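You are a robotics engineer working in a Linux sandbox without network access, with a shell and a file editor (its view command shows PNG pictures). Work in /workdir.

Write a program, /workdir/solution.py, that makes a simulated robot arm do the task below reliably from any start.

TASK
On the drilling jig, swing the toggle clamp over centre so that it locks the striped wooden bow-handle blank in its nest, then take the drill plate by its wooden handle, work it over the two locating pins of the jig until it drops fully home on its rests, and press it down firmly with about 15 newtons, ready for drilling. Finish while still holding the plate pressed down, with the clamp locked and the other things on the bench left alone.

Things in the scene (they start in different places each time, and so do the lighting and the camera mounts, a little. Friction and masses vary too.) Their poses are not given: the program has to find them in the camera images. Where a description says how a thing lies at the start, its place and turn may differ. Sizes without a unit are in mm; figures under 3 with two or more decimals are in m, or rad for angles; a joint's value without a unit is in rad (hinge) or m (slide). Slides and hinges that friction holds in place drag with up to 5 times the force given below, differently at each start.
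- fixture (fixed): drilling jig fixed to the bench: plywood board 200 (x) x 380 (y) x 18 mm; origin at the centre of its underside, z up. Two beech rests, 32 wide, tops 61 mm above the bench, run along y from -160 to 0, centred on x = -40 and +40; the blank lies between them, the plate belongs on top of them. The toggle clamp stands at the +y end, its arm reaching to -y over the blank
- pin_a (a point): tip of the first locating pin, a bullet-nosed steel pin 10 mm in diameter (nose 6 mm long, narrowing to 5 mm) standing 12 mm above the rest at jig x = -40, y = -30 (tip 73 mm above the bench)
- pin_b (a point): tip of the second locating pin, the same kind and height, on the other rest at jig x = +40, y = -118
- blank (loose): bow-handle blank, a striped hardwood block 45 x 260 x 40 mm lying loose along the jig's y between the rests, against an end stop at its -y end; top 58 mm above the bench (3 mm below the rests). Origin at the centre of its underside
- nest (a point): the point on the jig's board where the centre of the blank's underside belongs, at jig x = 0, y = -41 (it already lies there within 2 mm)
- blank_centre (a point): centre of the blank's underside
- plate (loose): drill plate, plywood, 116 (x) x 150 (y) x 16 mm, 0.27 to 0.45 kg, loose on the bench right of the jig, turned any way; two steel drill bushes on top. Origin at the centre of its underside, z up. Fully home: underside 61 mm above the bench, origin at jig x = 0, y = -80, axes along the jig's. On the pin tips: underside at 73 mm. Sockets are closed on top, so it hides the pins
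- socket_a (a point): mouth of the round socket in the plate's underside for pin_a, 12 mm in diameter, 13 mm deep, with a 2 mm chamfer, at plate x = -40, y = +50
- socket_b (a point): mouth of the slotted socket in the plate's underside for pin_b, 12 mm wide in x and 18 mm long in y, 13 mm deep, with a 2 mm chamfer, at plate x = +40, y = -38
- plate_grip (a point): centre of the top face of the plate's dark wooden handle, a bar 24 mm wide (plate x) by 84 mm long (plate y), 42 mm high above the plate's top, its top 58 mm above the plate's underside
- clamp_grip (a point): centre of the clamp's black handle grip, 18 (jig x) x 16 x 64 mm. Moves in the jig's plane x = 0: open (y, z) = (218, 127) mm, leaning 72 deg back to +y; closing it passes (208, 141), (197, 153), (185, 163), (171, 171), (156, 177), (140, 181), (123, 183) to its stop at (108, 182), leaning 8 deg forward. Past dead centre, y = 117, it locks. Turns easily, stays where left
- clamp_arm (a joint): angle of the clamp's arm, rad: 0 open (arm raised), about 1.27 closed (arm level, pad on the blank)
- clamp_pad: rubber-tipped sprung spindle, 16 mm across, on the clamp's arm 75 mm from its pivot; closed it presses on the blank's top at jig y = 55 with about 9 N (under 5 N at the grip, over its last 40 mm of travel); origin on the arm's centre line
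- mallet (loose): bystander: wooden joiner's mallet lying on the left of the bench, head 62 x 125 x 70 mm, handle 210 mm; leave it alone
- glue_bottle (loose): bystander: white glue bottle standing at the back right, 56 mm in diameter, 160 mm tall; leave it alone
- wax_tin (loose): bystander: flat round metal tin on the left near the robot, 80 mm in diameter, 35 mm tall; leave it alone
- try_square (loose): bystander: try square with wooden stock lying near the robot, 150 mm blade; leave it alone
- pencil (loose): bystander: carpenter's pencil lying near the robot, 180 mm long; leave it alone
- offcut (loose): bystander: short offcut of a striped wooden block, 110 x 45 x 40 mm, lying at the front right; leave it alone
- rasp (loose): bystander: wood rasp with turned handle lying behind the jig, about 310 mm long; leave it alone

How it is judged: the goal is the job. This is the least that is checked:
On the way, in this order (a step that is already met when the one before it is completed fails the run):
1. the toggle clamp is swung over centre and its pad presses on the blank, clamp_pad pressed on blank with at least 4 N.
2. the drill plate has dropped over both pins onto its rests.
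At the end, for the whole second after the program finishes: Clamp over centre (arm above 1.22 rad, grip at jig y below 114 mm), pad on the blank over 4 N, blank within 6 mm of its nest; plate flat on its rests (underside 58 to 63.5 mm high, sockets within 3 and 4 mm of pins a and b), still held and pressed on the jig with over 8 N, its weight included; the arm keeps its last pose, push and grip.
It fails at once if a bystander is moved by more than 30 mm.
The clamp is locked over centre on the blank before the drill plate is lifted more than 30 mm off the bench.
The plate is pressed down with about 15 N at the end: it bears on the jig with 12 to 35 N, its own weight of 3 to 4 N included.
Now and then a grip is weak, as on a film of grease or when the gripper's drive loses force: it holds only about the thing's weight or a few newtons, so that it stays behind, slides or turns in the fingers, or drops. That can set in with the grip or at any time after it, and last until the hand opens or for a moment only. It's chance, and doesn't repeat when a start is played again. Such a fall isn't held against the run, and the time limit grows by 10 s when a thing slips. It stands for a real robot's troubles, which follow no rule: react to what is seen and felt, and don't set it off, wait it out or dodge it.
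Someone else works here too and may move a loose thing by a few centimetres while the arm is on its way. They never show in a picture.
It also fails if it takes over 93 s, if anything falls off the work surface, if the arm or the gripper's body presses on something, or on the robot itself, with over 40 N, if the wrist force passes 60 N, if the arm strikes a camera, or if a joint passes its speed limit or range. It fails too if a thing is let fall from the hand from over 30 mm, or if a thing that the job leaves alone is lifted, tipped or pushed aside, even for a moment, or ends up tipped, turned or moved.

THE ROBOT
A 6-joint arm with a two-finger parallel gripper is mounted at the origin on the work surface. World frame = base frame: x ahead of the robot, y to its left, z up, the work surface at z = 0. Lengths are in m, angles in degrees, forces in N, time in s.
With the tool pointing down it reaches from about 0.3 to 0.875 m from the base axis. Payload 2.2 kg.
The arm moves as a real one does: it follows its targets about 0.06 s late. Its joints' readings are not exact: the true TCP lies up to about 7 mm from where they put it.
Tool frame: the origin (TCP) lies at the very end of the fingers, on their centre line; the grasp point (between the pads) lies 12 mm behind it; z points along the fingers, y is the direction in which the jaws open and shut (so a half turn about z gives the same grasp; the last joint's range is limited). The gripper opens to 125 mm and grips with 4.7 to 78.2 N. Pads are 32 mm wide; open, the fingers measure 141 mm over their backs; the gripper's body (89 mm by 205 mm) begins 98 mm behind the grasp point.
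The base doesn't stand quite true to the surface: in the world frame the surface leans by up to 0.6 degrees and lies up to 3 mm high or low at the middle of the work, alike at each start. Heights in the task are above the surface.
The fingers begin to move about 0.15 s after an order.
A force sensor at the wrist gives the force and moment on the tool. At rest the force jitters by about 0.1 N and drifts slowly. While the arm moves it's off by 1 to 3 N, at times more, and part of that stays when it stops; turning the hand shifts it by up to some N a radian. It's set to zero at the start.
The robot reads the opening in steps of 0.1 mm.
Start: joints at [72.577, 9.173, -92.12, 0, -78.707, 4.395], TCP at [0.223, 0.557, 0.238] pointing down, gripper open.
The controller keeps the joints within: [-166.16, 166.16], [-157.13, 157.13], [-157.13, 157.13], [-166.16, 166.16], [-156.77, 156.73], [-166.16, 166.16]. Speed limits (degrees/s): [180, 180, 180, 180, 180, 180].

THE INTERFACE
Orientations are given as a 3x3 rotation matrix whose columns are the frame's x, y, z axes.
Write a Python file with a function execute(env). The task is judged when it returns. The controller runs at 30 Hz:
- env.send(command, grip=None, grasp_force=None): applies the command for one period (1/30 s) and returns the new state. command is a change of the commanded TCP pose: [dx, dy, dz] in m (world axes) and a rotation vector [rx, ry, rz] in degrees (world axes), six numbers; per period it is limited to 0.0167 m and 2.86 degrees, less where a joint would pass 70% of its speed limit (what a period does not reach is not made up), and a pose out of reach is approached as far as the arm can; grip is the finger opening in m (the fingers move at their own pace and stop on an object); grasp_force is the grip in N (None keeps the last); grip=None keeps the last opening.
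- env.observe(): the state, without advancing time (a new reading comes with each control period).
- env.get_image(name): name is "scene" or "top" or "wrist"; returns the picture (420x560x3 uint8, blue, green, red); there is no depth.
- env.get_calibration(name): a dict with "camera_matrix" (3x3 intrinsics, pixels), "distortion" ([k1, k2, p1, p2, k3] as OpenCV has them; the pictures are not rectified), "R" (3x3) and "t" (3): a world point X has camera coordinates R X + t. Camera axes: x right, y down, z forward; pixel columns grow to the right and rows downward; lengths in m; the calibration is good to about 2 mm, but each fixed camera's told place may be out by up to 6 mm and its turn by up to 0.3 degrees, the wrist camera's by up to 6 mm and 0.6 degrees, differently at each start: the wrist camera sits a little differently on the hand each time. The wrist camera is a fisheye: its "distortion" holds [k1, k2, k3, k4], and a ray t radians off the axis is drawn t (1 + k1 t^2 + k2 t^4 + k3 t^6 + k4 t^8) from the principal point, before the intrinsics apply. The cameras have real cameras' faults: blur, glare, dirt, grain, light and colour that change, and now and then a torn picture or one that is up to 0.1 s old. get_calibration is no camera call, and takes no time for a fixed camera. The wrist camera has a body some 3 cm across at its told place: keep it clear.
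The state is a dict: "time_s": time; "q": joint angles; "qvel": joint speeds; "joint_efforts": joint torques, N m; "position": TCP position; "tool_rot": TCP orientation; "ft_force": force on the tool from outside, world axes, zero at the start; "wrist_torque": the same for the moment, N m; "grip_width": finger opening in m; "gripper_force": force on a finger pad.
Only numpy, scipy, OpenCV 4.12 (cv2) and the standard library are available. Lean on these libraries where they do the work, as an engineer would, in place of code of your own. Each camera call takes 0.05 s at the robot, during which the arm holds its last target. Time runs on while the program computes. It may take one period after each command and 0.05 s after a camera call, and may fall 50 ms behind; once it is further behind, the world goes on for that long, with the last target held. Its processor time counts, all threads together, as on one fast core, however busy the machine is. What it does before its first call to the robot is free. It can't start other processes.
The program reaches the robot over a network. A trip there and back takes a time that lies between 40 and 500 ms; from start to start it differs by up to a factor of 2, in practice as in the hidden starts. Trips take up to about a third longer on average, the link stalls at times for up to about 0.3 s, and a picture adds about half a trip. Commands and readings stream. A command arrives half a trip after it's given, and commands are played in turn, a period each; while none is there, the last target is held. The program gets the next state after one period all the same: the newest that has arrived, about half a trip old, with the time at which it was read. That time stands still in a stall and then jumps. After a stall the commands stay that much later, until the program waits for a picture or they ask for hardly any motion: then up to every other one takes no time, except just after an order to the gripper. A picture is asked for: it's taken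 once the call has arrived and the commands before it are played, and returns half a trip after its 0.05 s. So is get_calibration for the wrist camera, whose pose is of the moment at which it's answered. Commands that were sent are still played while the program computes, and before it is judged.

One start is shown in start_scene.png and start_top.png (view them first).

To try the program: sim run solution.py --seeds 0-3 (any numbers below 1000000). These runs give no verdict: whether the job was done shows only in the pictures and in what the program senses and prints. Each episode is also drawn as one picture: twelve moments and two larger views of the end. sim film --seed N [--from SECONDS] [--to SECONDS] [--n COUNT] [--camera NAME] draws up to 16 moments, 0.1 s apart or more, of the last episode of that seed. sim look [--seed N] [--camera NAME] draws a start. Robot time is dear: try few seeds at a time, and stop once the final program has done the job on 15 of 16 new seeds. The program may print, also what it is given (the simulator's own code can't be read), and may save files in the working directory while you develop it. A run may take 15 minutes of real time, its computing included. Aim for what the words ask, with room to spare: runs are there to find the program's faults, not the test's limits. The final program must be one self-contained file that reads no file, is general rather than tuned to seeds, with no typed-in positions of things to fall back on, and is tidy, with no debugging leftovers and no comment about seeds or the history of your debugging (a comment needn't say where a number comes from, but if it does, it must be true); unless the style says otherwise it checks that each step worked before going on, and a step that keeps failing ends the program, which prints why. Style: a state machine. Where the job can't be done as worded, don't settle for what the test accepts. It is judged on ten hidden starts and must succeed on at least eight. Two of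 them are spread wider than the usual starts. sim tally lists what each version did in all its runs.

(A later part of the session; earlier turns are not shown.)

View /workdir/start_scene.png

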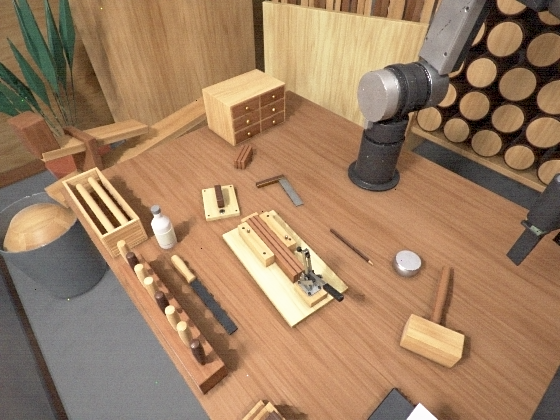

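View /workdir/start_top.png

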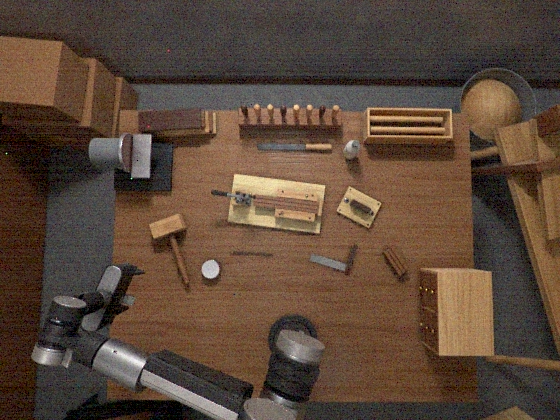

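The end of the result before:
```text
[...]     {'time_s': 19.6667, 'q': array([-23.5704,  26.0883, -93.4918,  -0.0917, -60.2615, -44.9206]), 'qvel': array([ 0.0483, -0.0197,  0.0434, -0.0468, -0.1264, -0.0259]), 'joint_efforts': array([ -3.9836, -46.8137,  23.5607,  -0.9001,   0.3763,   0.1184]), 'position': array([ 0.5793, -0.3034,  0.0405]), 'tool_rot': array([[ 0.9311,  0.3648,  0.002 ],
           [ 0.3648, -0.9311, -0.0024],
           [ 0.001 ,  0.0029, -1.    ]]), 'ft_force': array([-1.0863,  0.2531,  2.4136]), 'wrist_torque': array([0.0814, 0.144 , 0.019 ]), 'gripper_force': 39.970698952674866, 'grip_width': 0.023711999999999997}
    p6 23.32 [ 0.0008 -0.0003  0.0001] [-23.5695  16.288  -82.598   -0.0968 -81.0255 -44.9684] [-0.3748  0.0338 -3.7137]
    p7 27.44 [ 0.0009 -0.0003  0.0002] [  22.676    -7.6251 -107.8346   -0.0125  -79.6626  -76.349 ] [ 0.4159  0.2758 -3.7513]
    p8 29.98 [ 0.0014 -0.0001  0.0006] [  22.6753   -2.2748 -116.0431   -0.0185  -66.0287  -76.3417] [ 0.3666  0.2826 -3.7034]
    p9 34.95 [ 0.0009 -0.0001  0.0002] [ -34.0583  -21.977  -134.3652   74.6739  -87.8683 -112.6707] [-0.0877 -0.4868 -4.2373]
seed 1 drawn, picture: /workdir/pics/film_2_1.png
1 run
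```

```bash
cd /workdir; cat > mont.py <<'E'
import cv2,sys,numpy as np
def mont(files,out,cols=2,crop=None,s=1.0):
    ims=[cv2.imread(f) if isinstance(f,str) else f for f in files]
    if crop: ims=[i[crop[1]:crop[3],crop[0]:crop[2]] for i in ims]
    ims=[cv2.resize(i,None,fx=s,fy=s,interpolation=cv2.INTER_CUBIC) for i in ims]
    while len(ims)%cols: ims.append(ims[0]*0)
    cv2.imwrite(out,np.vstack([np.hstack(ims[i:i+cols]) for i in range(0,len(ims),cols)]))
E
python3 -c "
from mont import *
mont([f'data/{n}_wrist.png' for n in 'j1 j2 j3 j4 j5 p8'.split()],'pics/a.png',2,(150,60,410,290),3)
mont([f'data/{n}_wrist.png' for n in 'p1 p2 p3 p4 p5 p7'.split()],'pics/b.png',2,(150,60,410,290),3)
"
```

View /workdir/pics/a.png

View /workdir/pics/b.png

View /workdir/pics/film_2_1.png

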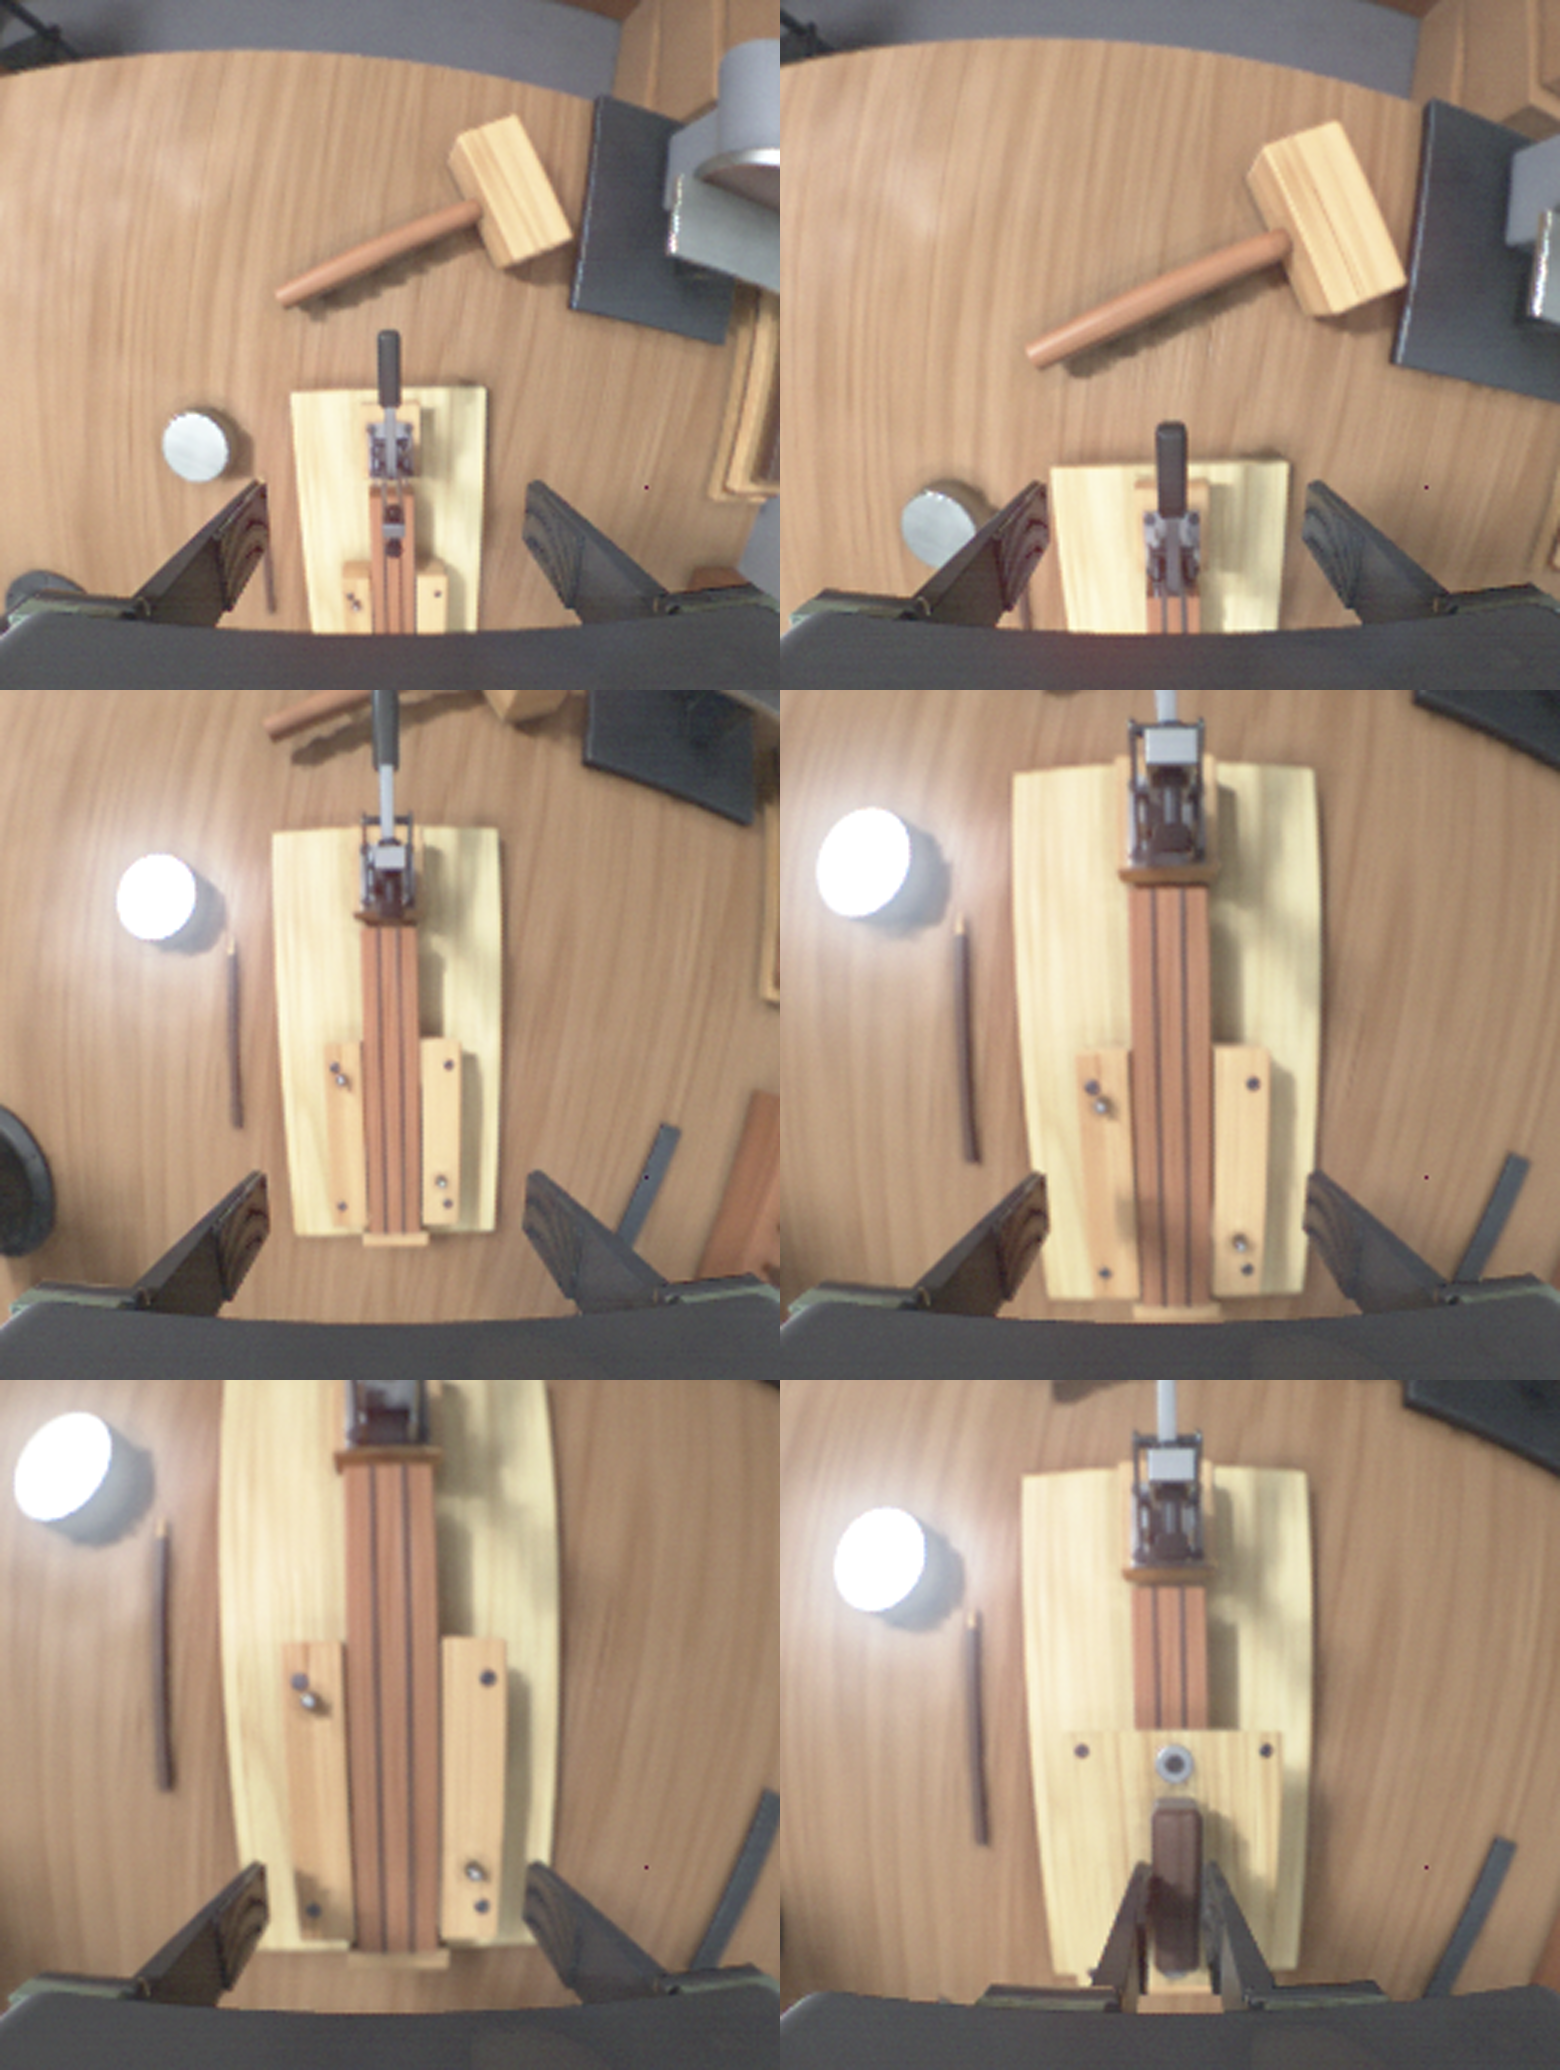

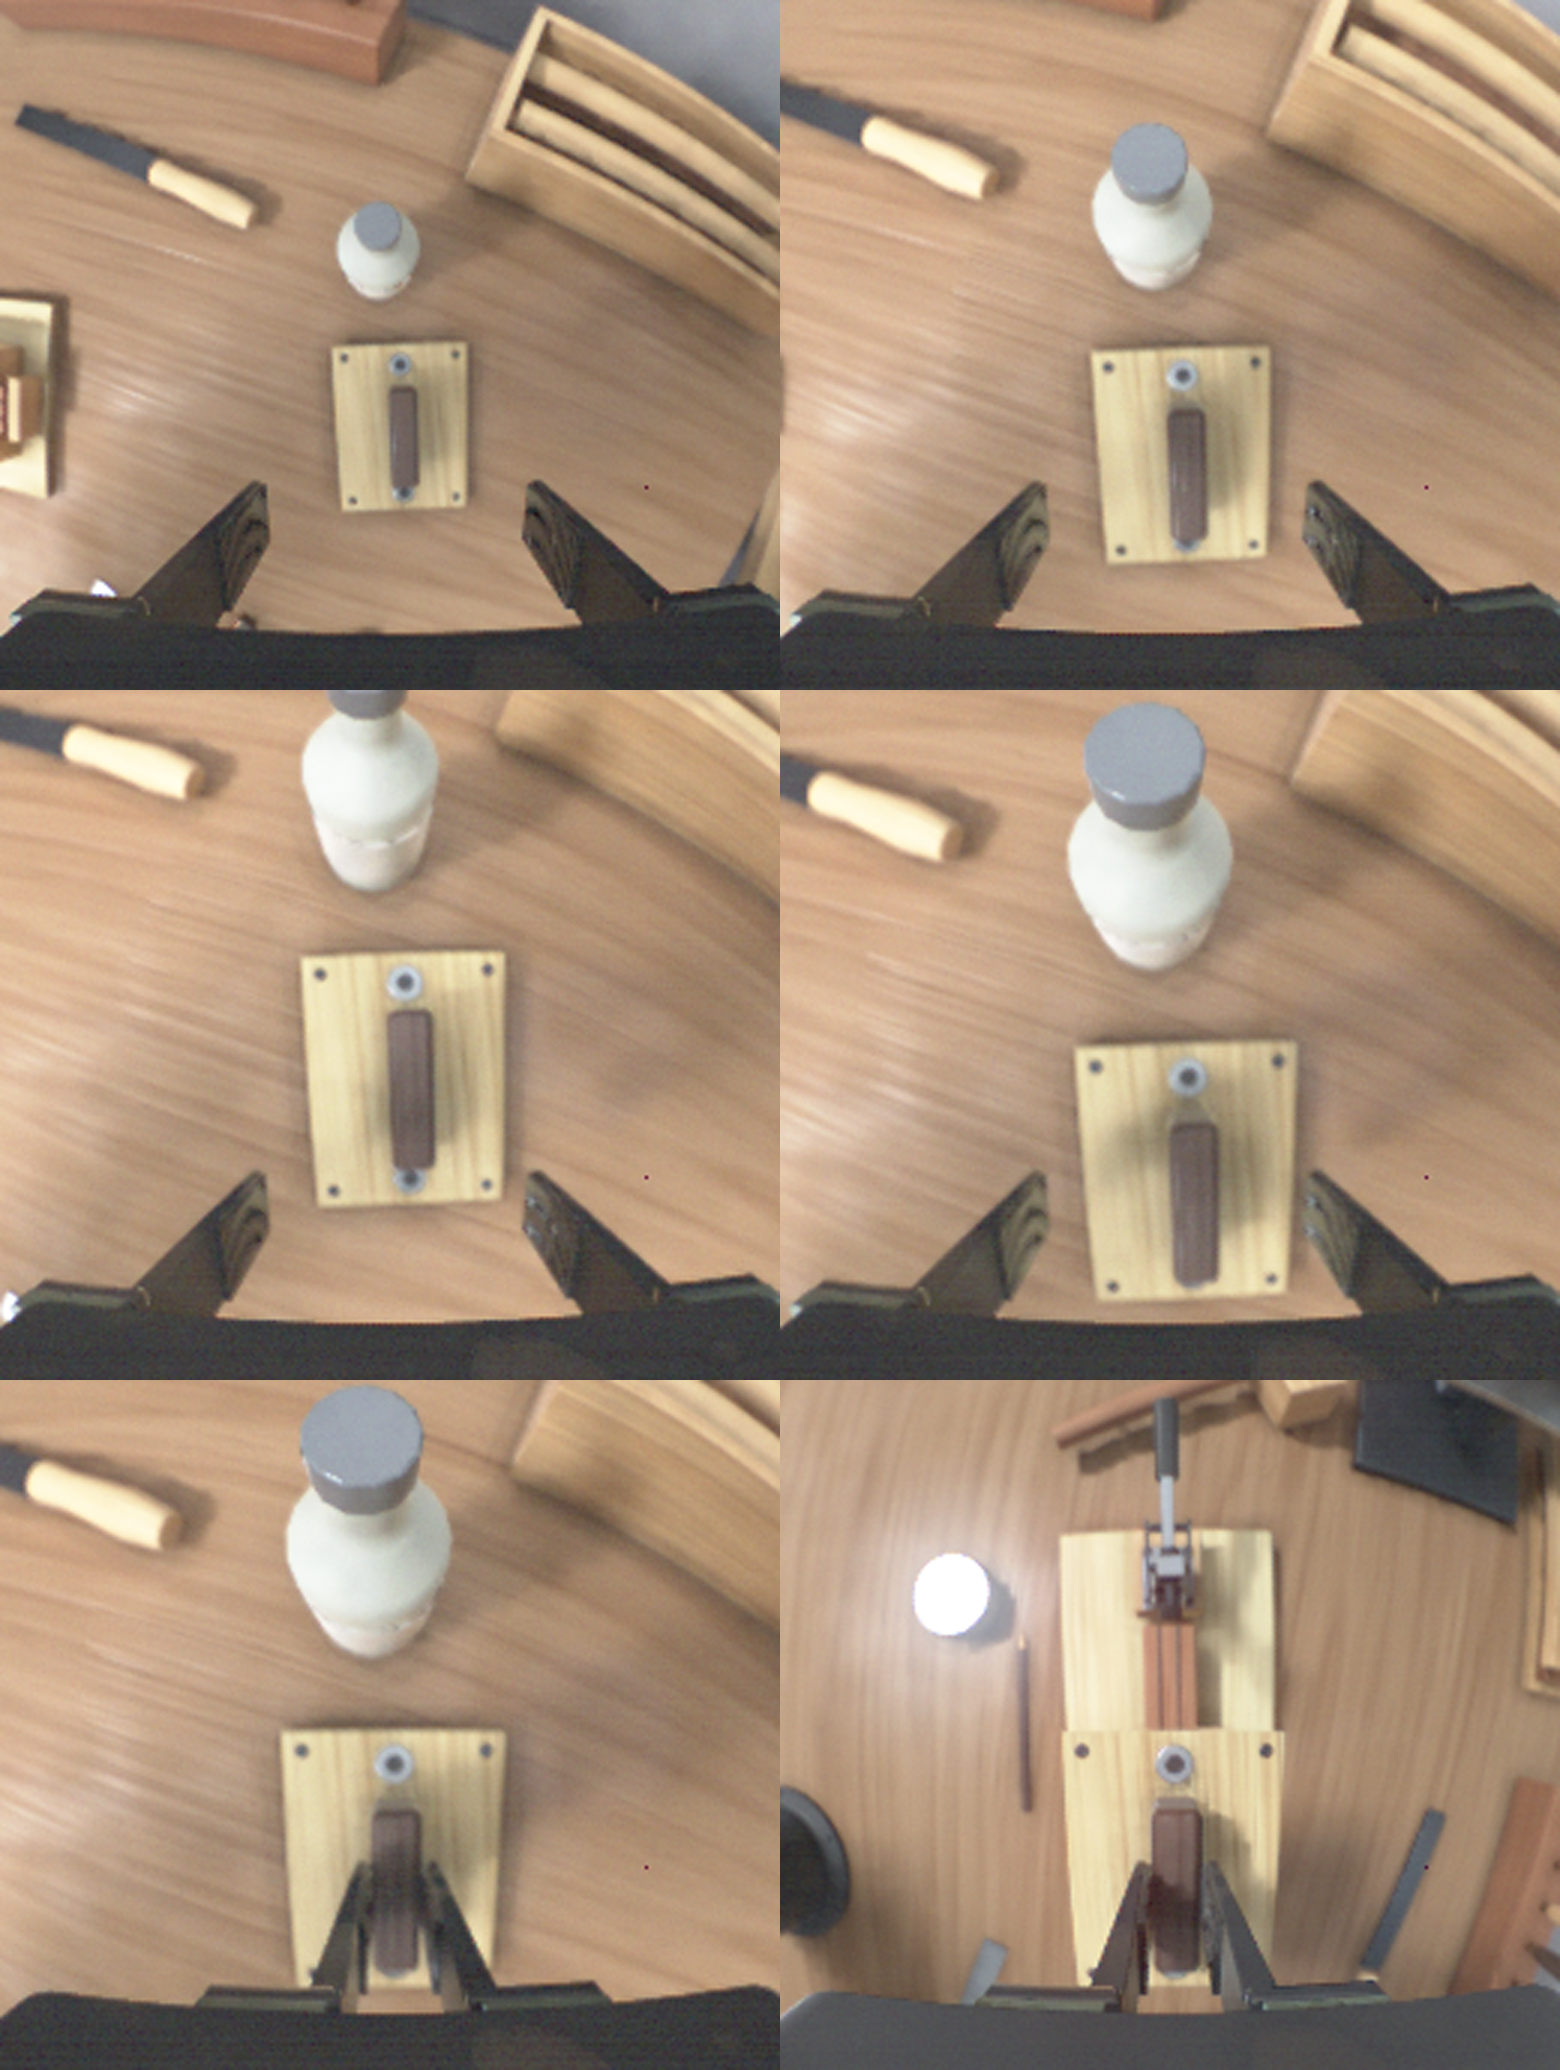

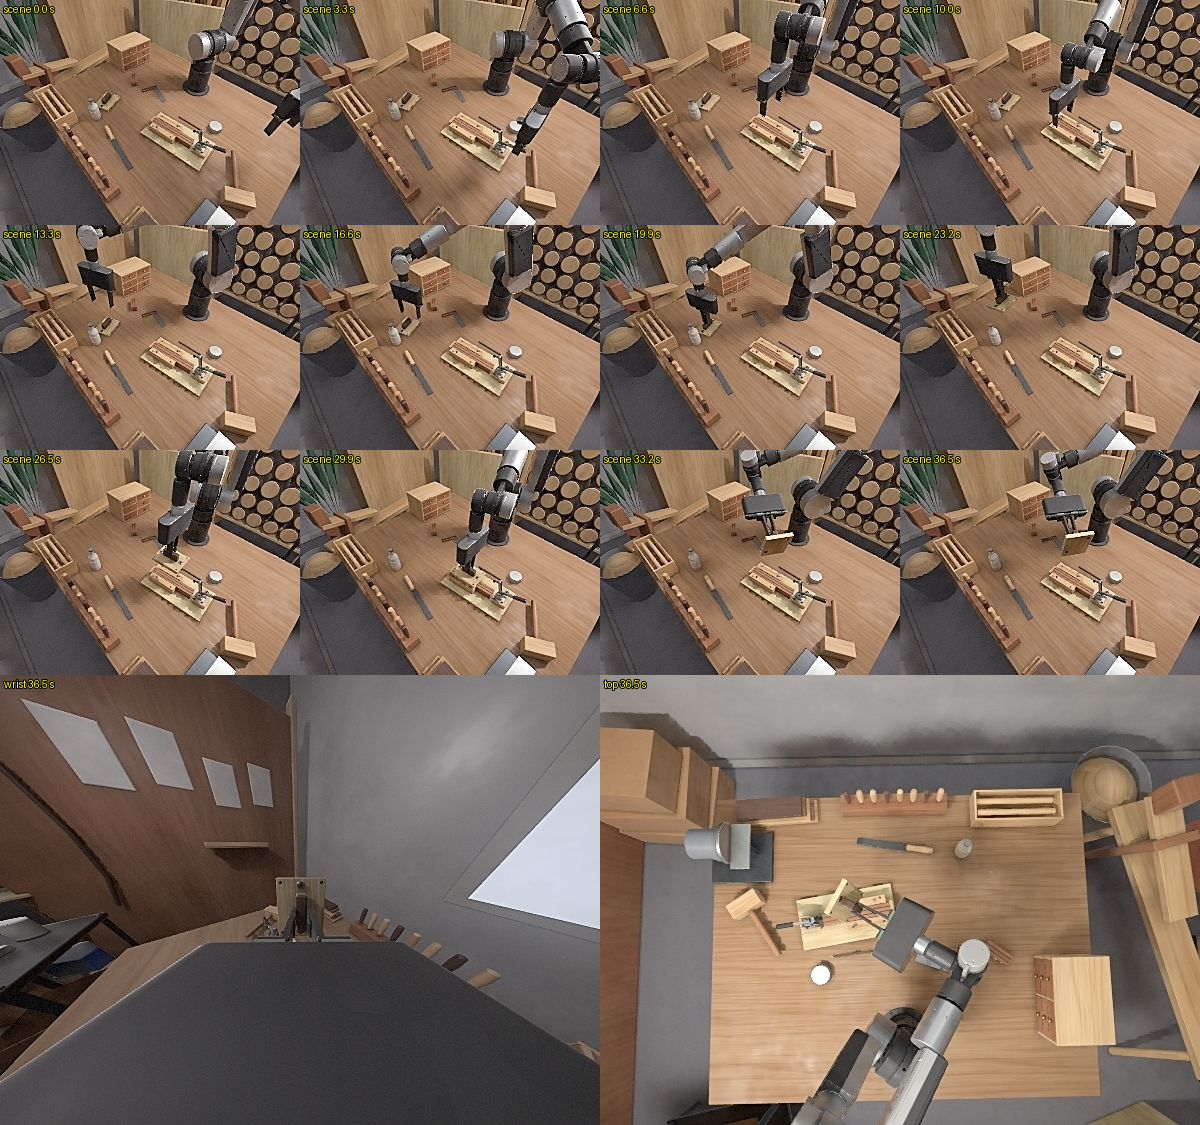

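```bash
cd /workdir; cat > t1.py <<'E'
import pickle,cv2,numpy as np
from mont import *
shots,log=pickle.load(open('data/p1.pkl','rb'))
S={(n,c):(im,cal,st) for n,c,im,cal,st in shots}
def proj(cal,P,fish):
    P=np.asarray(P,float).reshape(-1,1,3)
    f=cv2.fisheye.projectPoints if fish else cv2.projectPoints
    return f(P,cv2.Rodrigues(cal['R'])[0],cal['t'],cal['camera_matrix'],cal['distortion'])[0].reshape(-1,2)
def ortho(key,o,yaw,z,w,h,res):
    im,cal,st=S[key]
    X,Y=np.meshgrid(np.arange(-w,w,res),np.arange(h,-h,-res))
    c,s=np.cos(yaw),np.sin(yaw)
    P=np.stack([o[0]+c*X-s*Y,o[1]+s*X+c*Y,np.full_like(X,z)],-1)
    uv=proj(cal,P,key[1]=='wrist').reshape(X.shape+(2,)).astype(np.float32)
    return cv2.remap(im,uv[...,0],uv[...,1],cv2.INTER_CUBIC)
if __name__=='__main__':
    a=[ortho((n,'wrist'),(.578,-.303),.373-np.pi/2,.016,.1,.1,.0004) for n in ['p1','p3','p4']]
    a.append(cv2.resize(S['p9','scene'][0][110:235,270:395],(500,500),interpolation=cv2.INTER_CUBIC))
    mont(a,'pics/a.png')
    a=[ortho((n,'wrist'),(.45,.223),np.radians(9),z,.125,.25,.0005) for n,z in [('j3',.061),('j5',.061),('j3',.018)]]
    mont(a,'pics/b.png',3)
E
python3 t1.py
```

View /workdir/pics/a.png

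View /workdir/pics/b.png

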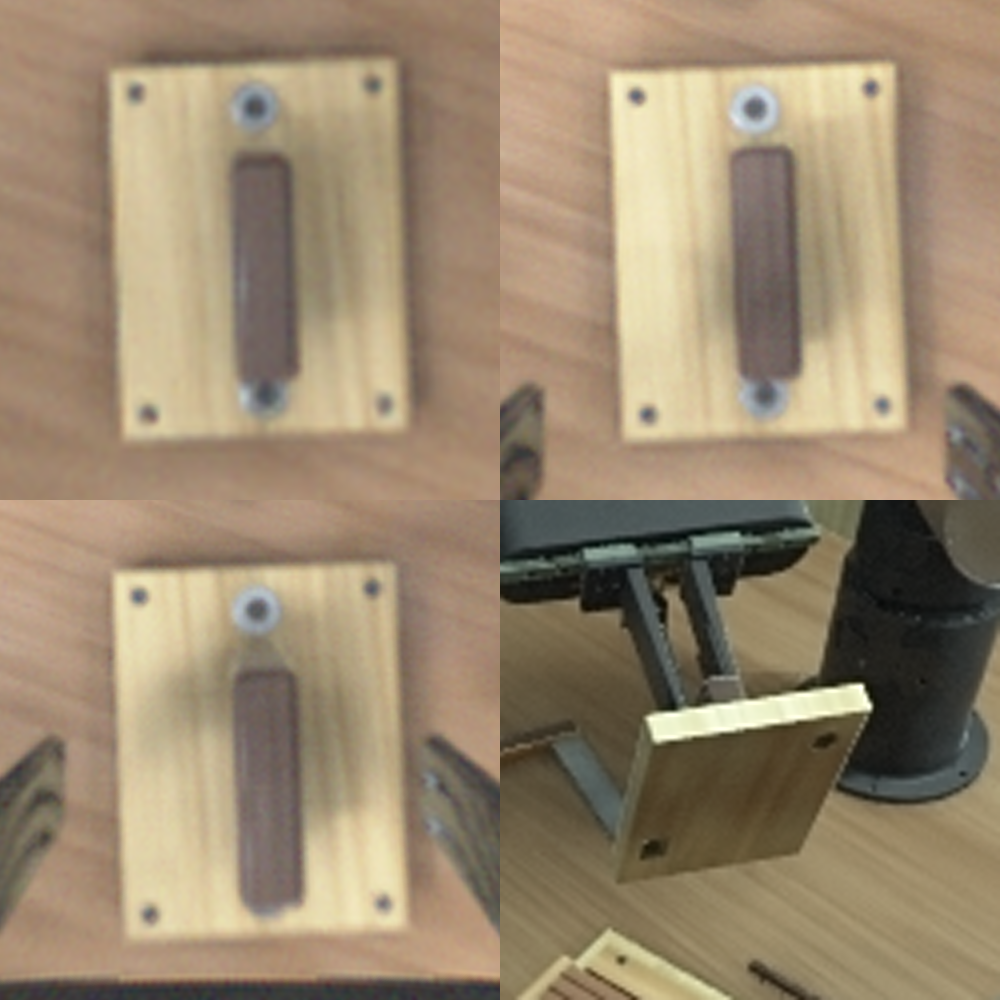

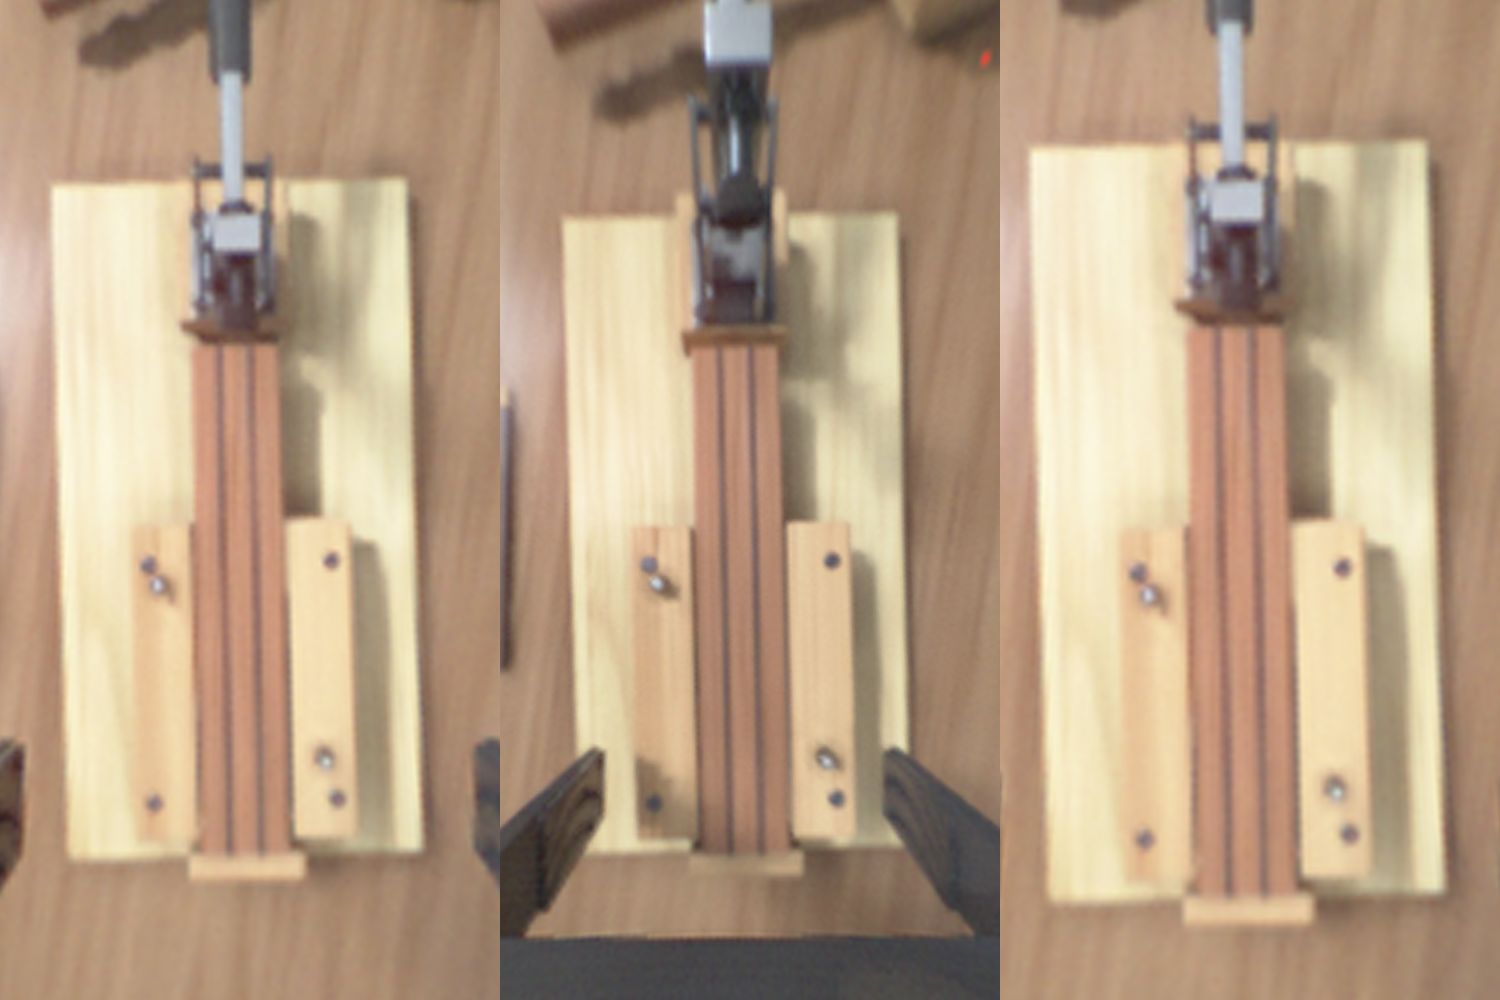

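```bash
cd /workdir; mkdir -p looks; for s in $(seq 10 45); do for c in top scene; do f=$(sim look --seed $s --camera $c | awk '{print $2}'); mv $f looks/${c}_$s.png; done; done
python3 -c "
from mont import *
mont([f'looks/top_{s}.png' for s in range(10,46)],'pics/a.png',5,(130,100,470,310),1.1)
"
cat > t2.py <<'E'
from t1 import *
np.set_printoptions(precision=5,suppress=True)
for k,(im,cal,st) in S.items():
    if k[1]=='wrist':
        R,t=cal['R'],cal['t'];print(k,st['tool_rot'].T@(-R.T@t-st['position']),cv2.Rodrigues(st['tool_rot'].T@R.T)[0].ravel())
ts=np.array([l[0]['time_s'] for l in log]);print(np.round(np.diff(ts)[:150],3))
for l in log[0:70:3]: print(round(l[0]['time_s'],3),l[1],l[0]['position'],l[0]['ft_force'])
E
python3 t2.py
```

View /workdir/pics/a.png

```text
('j1', 'wrist') [ 0.08102 -0.00769 -0.2054 ] [-0.19582 -0.19567  1.56232]
('j2', 'wrist') [ 0.08102 -0.0077  -0.2054 ] [-0.19582 -0.19568  1.56231]
('j3', 'wrist') [ 0.08102 -0.00769 -0.20541] [-0.19582 -0.19566  1.56232]
('j4', 'wrist') [ 0.08102 -0.00769 -0.2054 ] [-0.19582 -0.19567  1.56232]
('j5', 'wrist') [ 0.08103 -0.00762 -0.20548] [-0.196   -0.19546  1.56233]
('p1', 'wrist') [ 0.08102 -0.00769 -0.20541] [-0.19582 -0.19566  1.56232]
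('p2', 'wrist') [ 0.08102 -0.00769 -0.2054 ] [-0.19582 -0.19566  1.56232]
('p3', 'wrist') [ 0.08101 -0.00766 -0.20543] [-0.19585 -0.19562  1.56235]
('p4', 'wrist') [ 0.08102 -0.00769 -0.2054 ] [-0.19582 -0.19567  1.56232]
('p5', 'wrist') [ 0.08102 -0.00769 -0.2054 ] [-0.19582 -0.19567  1.56232]
('p6', 'wrist') [ 0.08102 -0.00769 -0.20542] [-0.19582 -0.19564  1.56233]
('p7', 'wrist') [ 0.08102 -0.00769 -0.2054 ] [-0.19582 -0.19567  1.56232]
('p8', 'wrist') [ 0.08102 -0.00771 -0.20538] [-0.19577 -0.19573  1.56233]
('p9', 'wrist') [ 0.08102 -0.00769 -0.2054 ] [-0.19582 -0.19567  1.56232]
[0.    0.    0.    0.025 0.033 0.033 0.058 0.033 0.033 0.033 0.033 0.033
 0.033 0.033 0.033 0.025 0.033 0.033 0.025 0.025 0.033 0.033 0.067 0.033
 0.025 0.    0.008 0.033 0.033 0.058 0.033 0.033 0.025 0.033 0.033 0.075
 0.033 0.025 0.    0.    0.025 0.033 0.033 0.117 0.017 0.033 0.033 0.033
 0.05  0.717 0.033 0.033 0.025 0.017 0.033 0.033 0.042 0.033 0.033 0.025
 0.008 0.033 0.033 0.083 0.033 0.033 0.033 0.033 0.033 0.008 0.033 0.033
 0.033 0.025 0.767 0.033 0.033 0.042 0.033 0.033 0.008 0.033 0.033 0.05
 0.033 0.033 0.033 0.033 0.033 0.033 0.033 0.033 0.033 0.042 0.033 0.033
 0.017 0.033 0.033 0.042 0.033 0.033 0.025 0.008 0.033 0.033 0.058 0.033
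 0.033 0.033 0.033 0.033 0.042 0.033 0.033 0.033 0.033 0.033 0.033 0.017
 0.033 0.033 0.05  0.033 0.033 0.017 0.033 0.033 0.033 0.025 0.033 0.033
 0.042 0.033 0.758 0.033 0.042 0.033 0.033 0.025 0.033 0.033 0.05  0.033
 0.033 0.017 0.033 0.033 0.033 0.05 ]
0.0 [0.22234 0.55694 0.23833] [0.22198 0.55727 0.23828] [0. 0. 0.]
0.0 [0.22744 0.5523  0.23912] [0.22198 0.55727 0.23828] [0. 0. 0.]
0.092 [0.23783 0.54285 0.24073] [0.22206 0.55726 0.23831] [ 0.20331 -0.10872 -0.06053]
0.217 [0.25255 0.52945 0.24302] [0.22204 0.55726 0.23837] [-0.05906  0.26717 -0.2943 ]
0.317 [0.27063 0.513   0.24582] [0.22584 0.55508 0.24016] [-0.97537  0.95933  0.58793]
0.417 [0.29112 0.49436 0.249  ] [0.23545 0.54715 0.24183] [-1.11993  1.32966  0.07201]
0.508 [0.31305 0.47441 0.2524 ] [0.24846 0.53518 0.24382] [-0.25454  0.9975   0.36698]
0.592 [0.33546 0.45402 0.25588] [0.26014 0.5252  0.24596] [-1.70204  3.075   -0.24281]
0.725 [0.35739 0.43406 0.25928] [0.28651 0.501   0.25007] [-0.18548  0.25172 -1.57229]
0.758 [0.37788 0.41542 0.26245] [0.2934  0.49463 0.25125] [-0.15345  0.60889 -1.32056]
0.883 [0.39597 0.39897 0.26526] [0.30977 0.47965 0.25394] [-6.62411  4.45823 -1.15247]
0.975 [0.41068 0.38558 0.26754] [0.33333 0.45873 0.25738] [ 2.75744 -1.08238 -0.18003]
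1.117 [0.42107 0.37612 0.26915] [0.3646  0.43032 0.26249] [ 0.43575 -0.38994  0.21877]
1.175 [0.42618 0.37148 0.26994] [0.37594 0.41891 0.26353] [-0.69565 -0.09688 -0.9593 ]
1.233 [0.42653 0.37115 0.27   ] [0.38687 0.40793 0.26434] [ 0.41909 -0.05117 -0.38745]
1.4 [0.42653 0.37115 0.27   ] [0.41342 0.38425 0.26947] [1.49369 0.03496 0.1825 ]
1.5 [0.42653 0.37115 0.27   ] [0.42353 0.3749  0.2709 ] [ 1.042   -0.52901 -0.05755]
2.3 [0.4262  0.37328 0.2657 ] [0.42753 0.37102 0.27024] [ 0.41111  0.32772 -0.05696]
2.375 [0.42472 0.38261 0.24681] [0.42754 0.37101 0.27023] [ 0.32609  0.29451 -0.04294]
2.483 [0.42262 0.39585 0.22   ] [0.42754 0.371   0.27023] [ 0.2627   0.36898 -0.10802]
2.575 [0.42053 0.40908 0.19319] [0.4277  0.37165 0.26976] [-0.48049 -1.49067  1.40073]
2.65 [0.41905 0.41842 0.1743 ] [0.42957 0.37834 0.26315] [ 1.66886 -0.31709  4.7833 ]
2.8 [0.41871 0.42054 0.17   ] [0.4236  0.39327 0.22368] [-1.48798 -1.68021 -0.84785]
2.9 [0.41871 0.42054 0.17   ] [0.42283 0.40788 0.19891] [0.41834 2.21923 0.58506]
```

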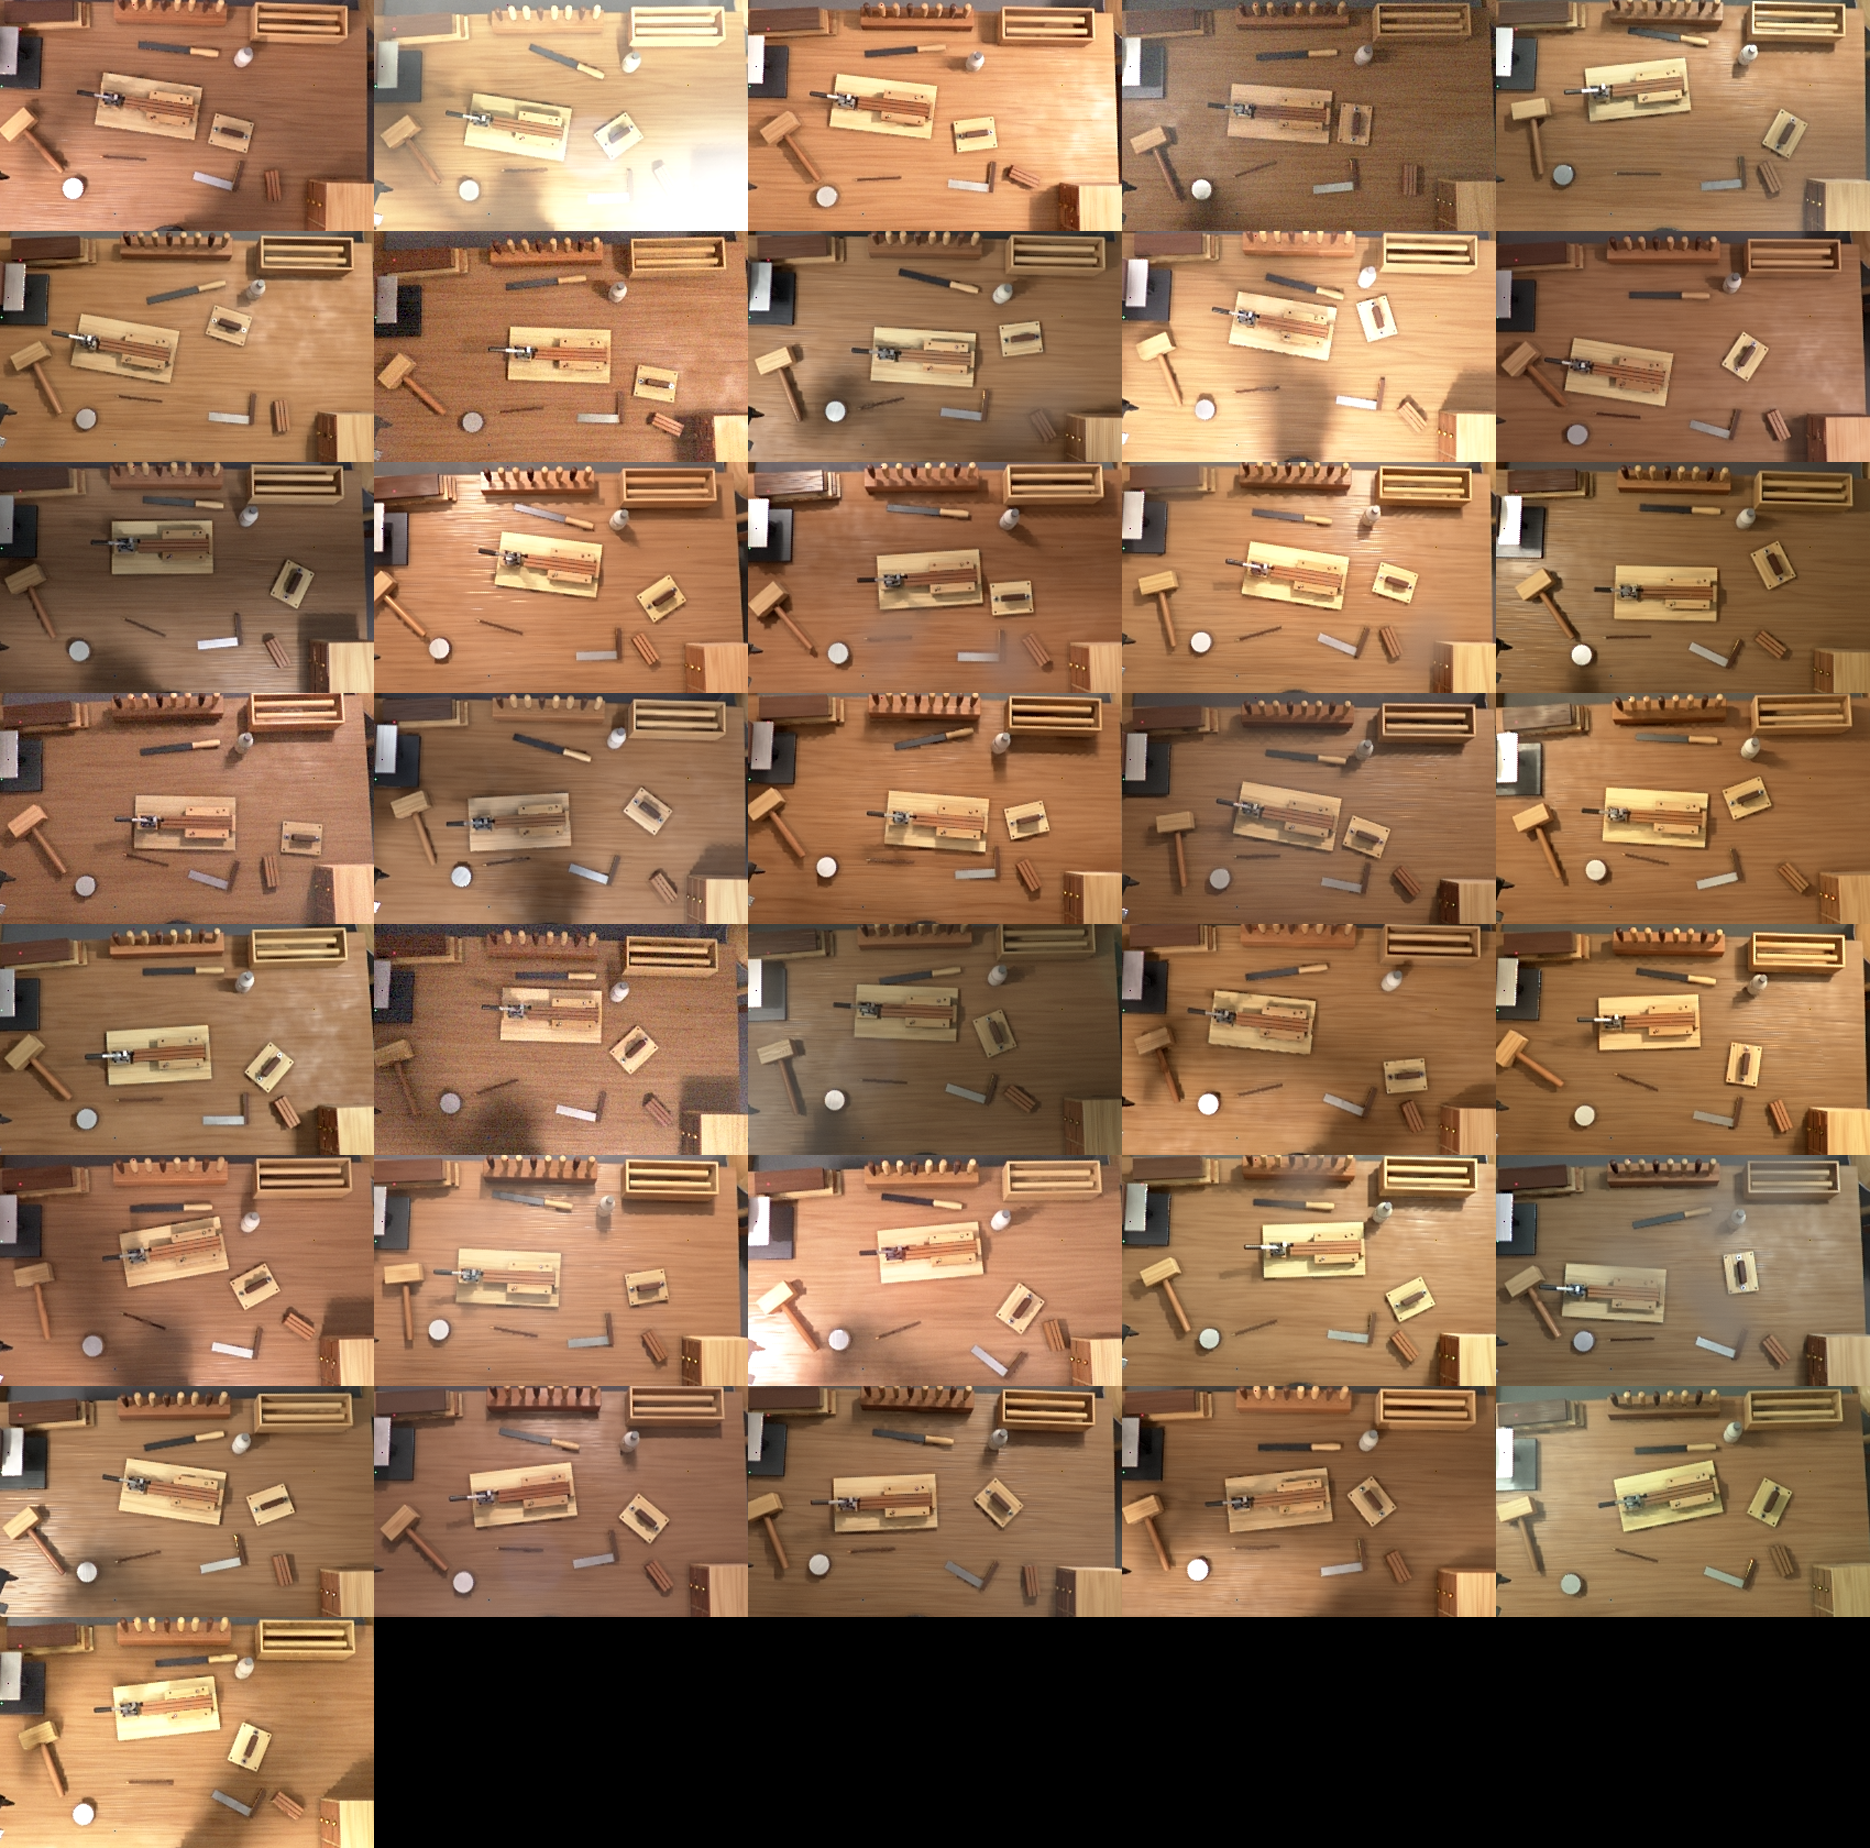

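```bash
cd /workdir; python3 -c "
import cv2,numpy as np
from mont import *
g=lambda f:(255*(cv2.imread(f)/255.)**.6).astype(np.uint8)
mont([g('data/j5_wrist.png'),g('data/p1_wrist.png')],'pics/a.png',1,(180,205,390,280),8)
"
```

View /workdir/pics/a.png

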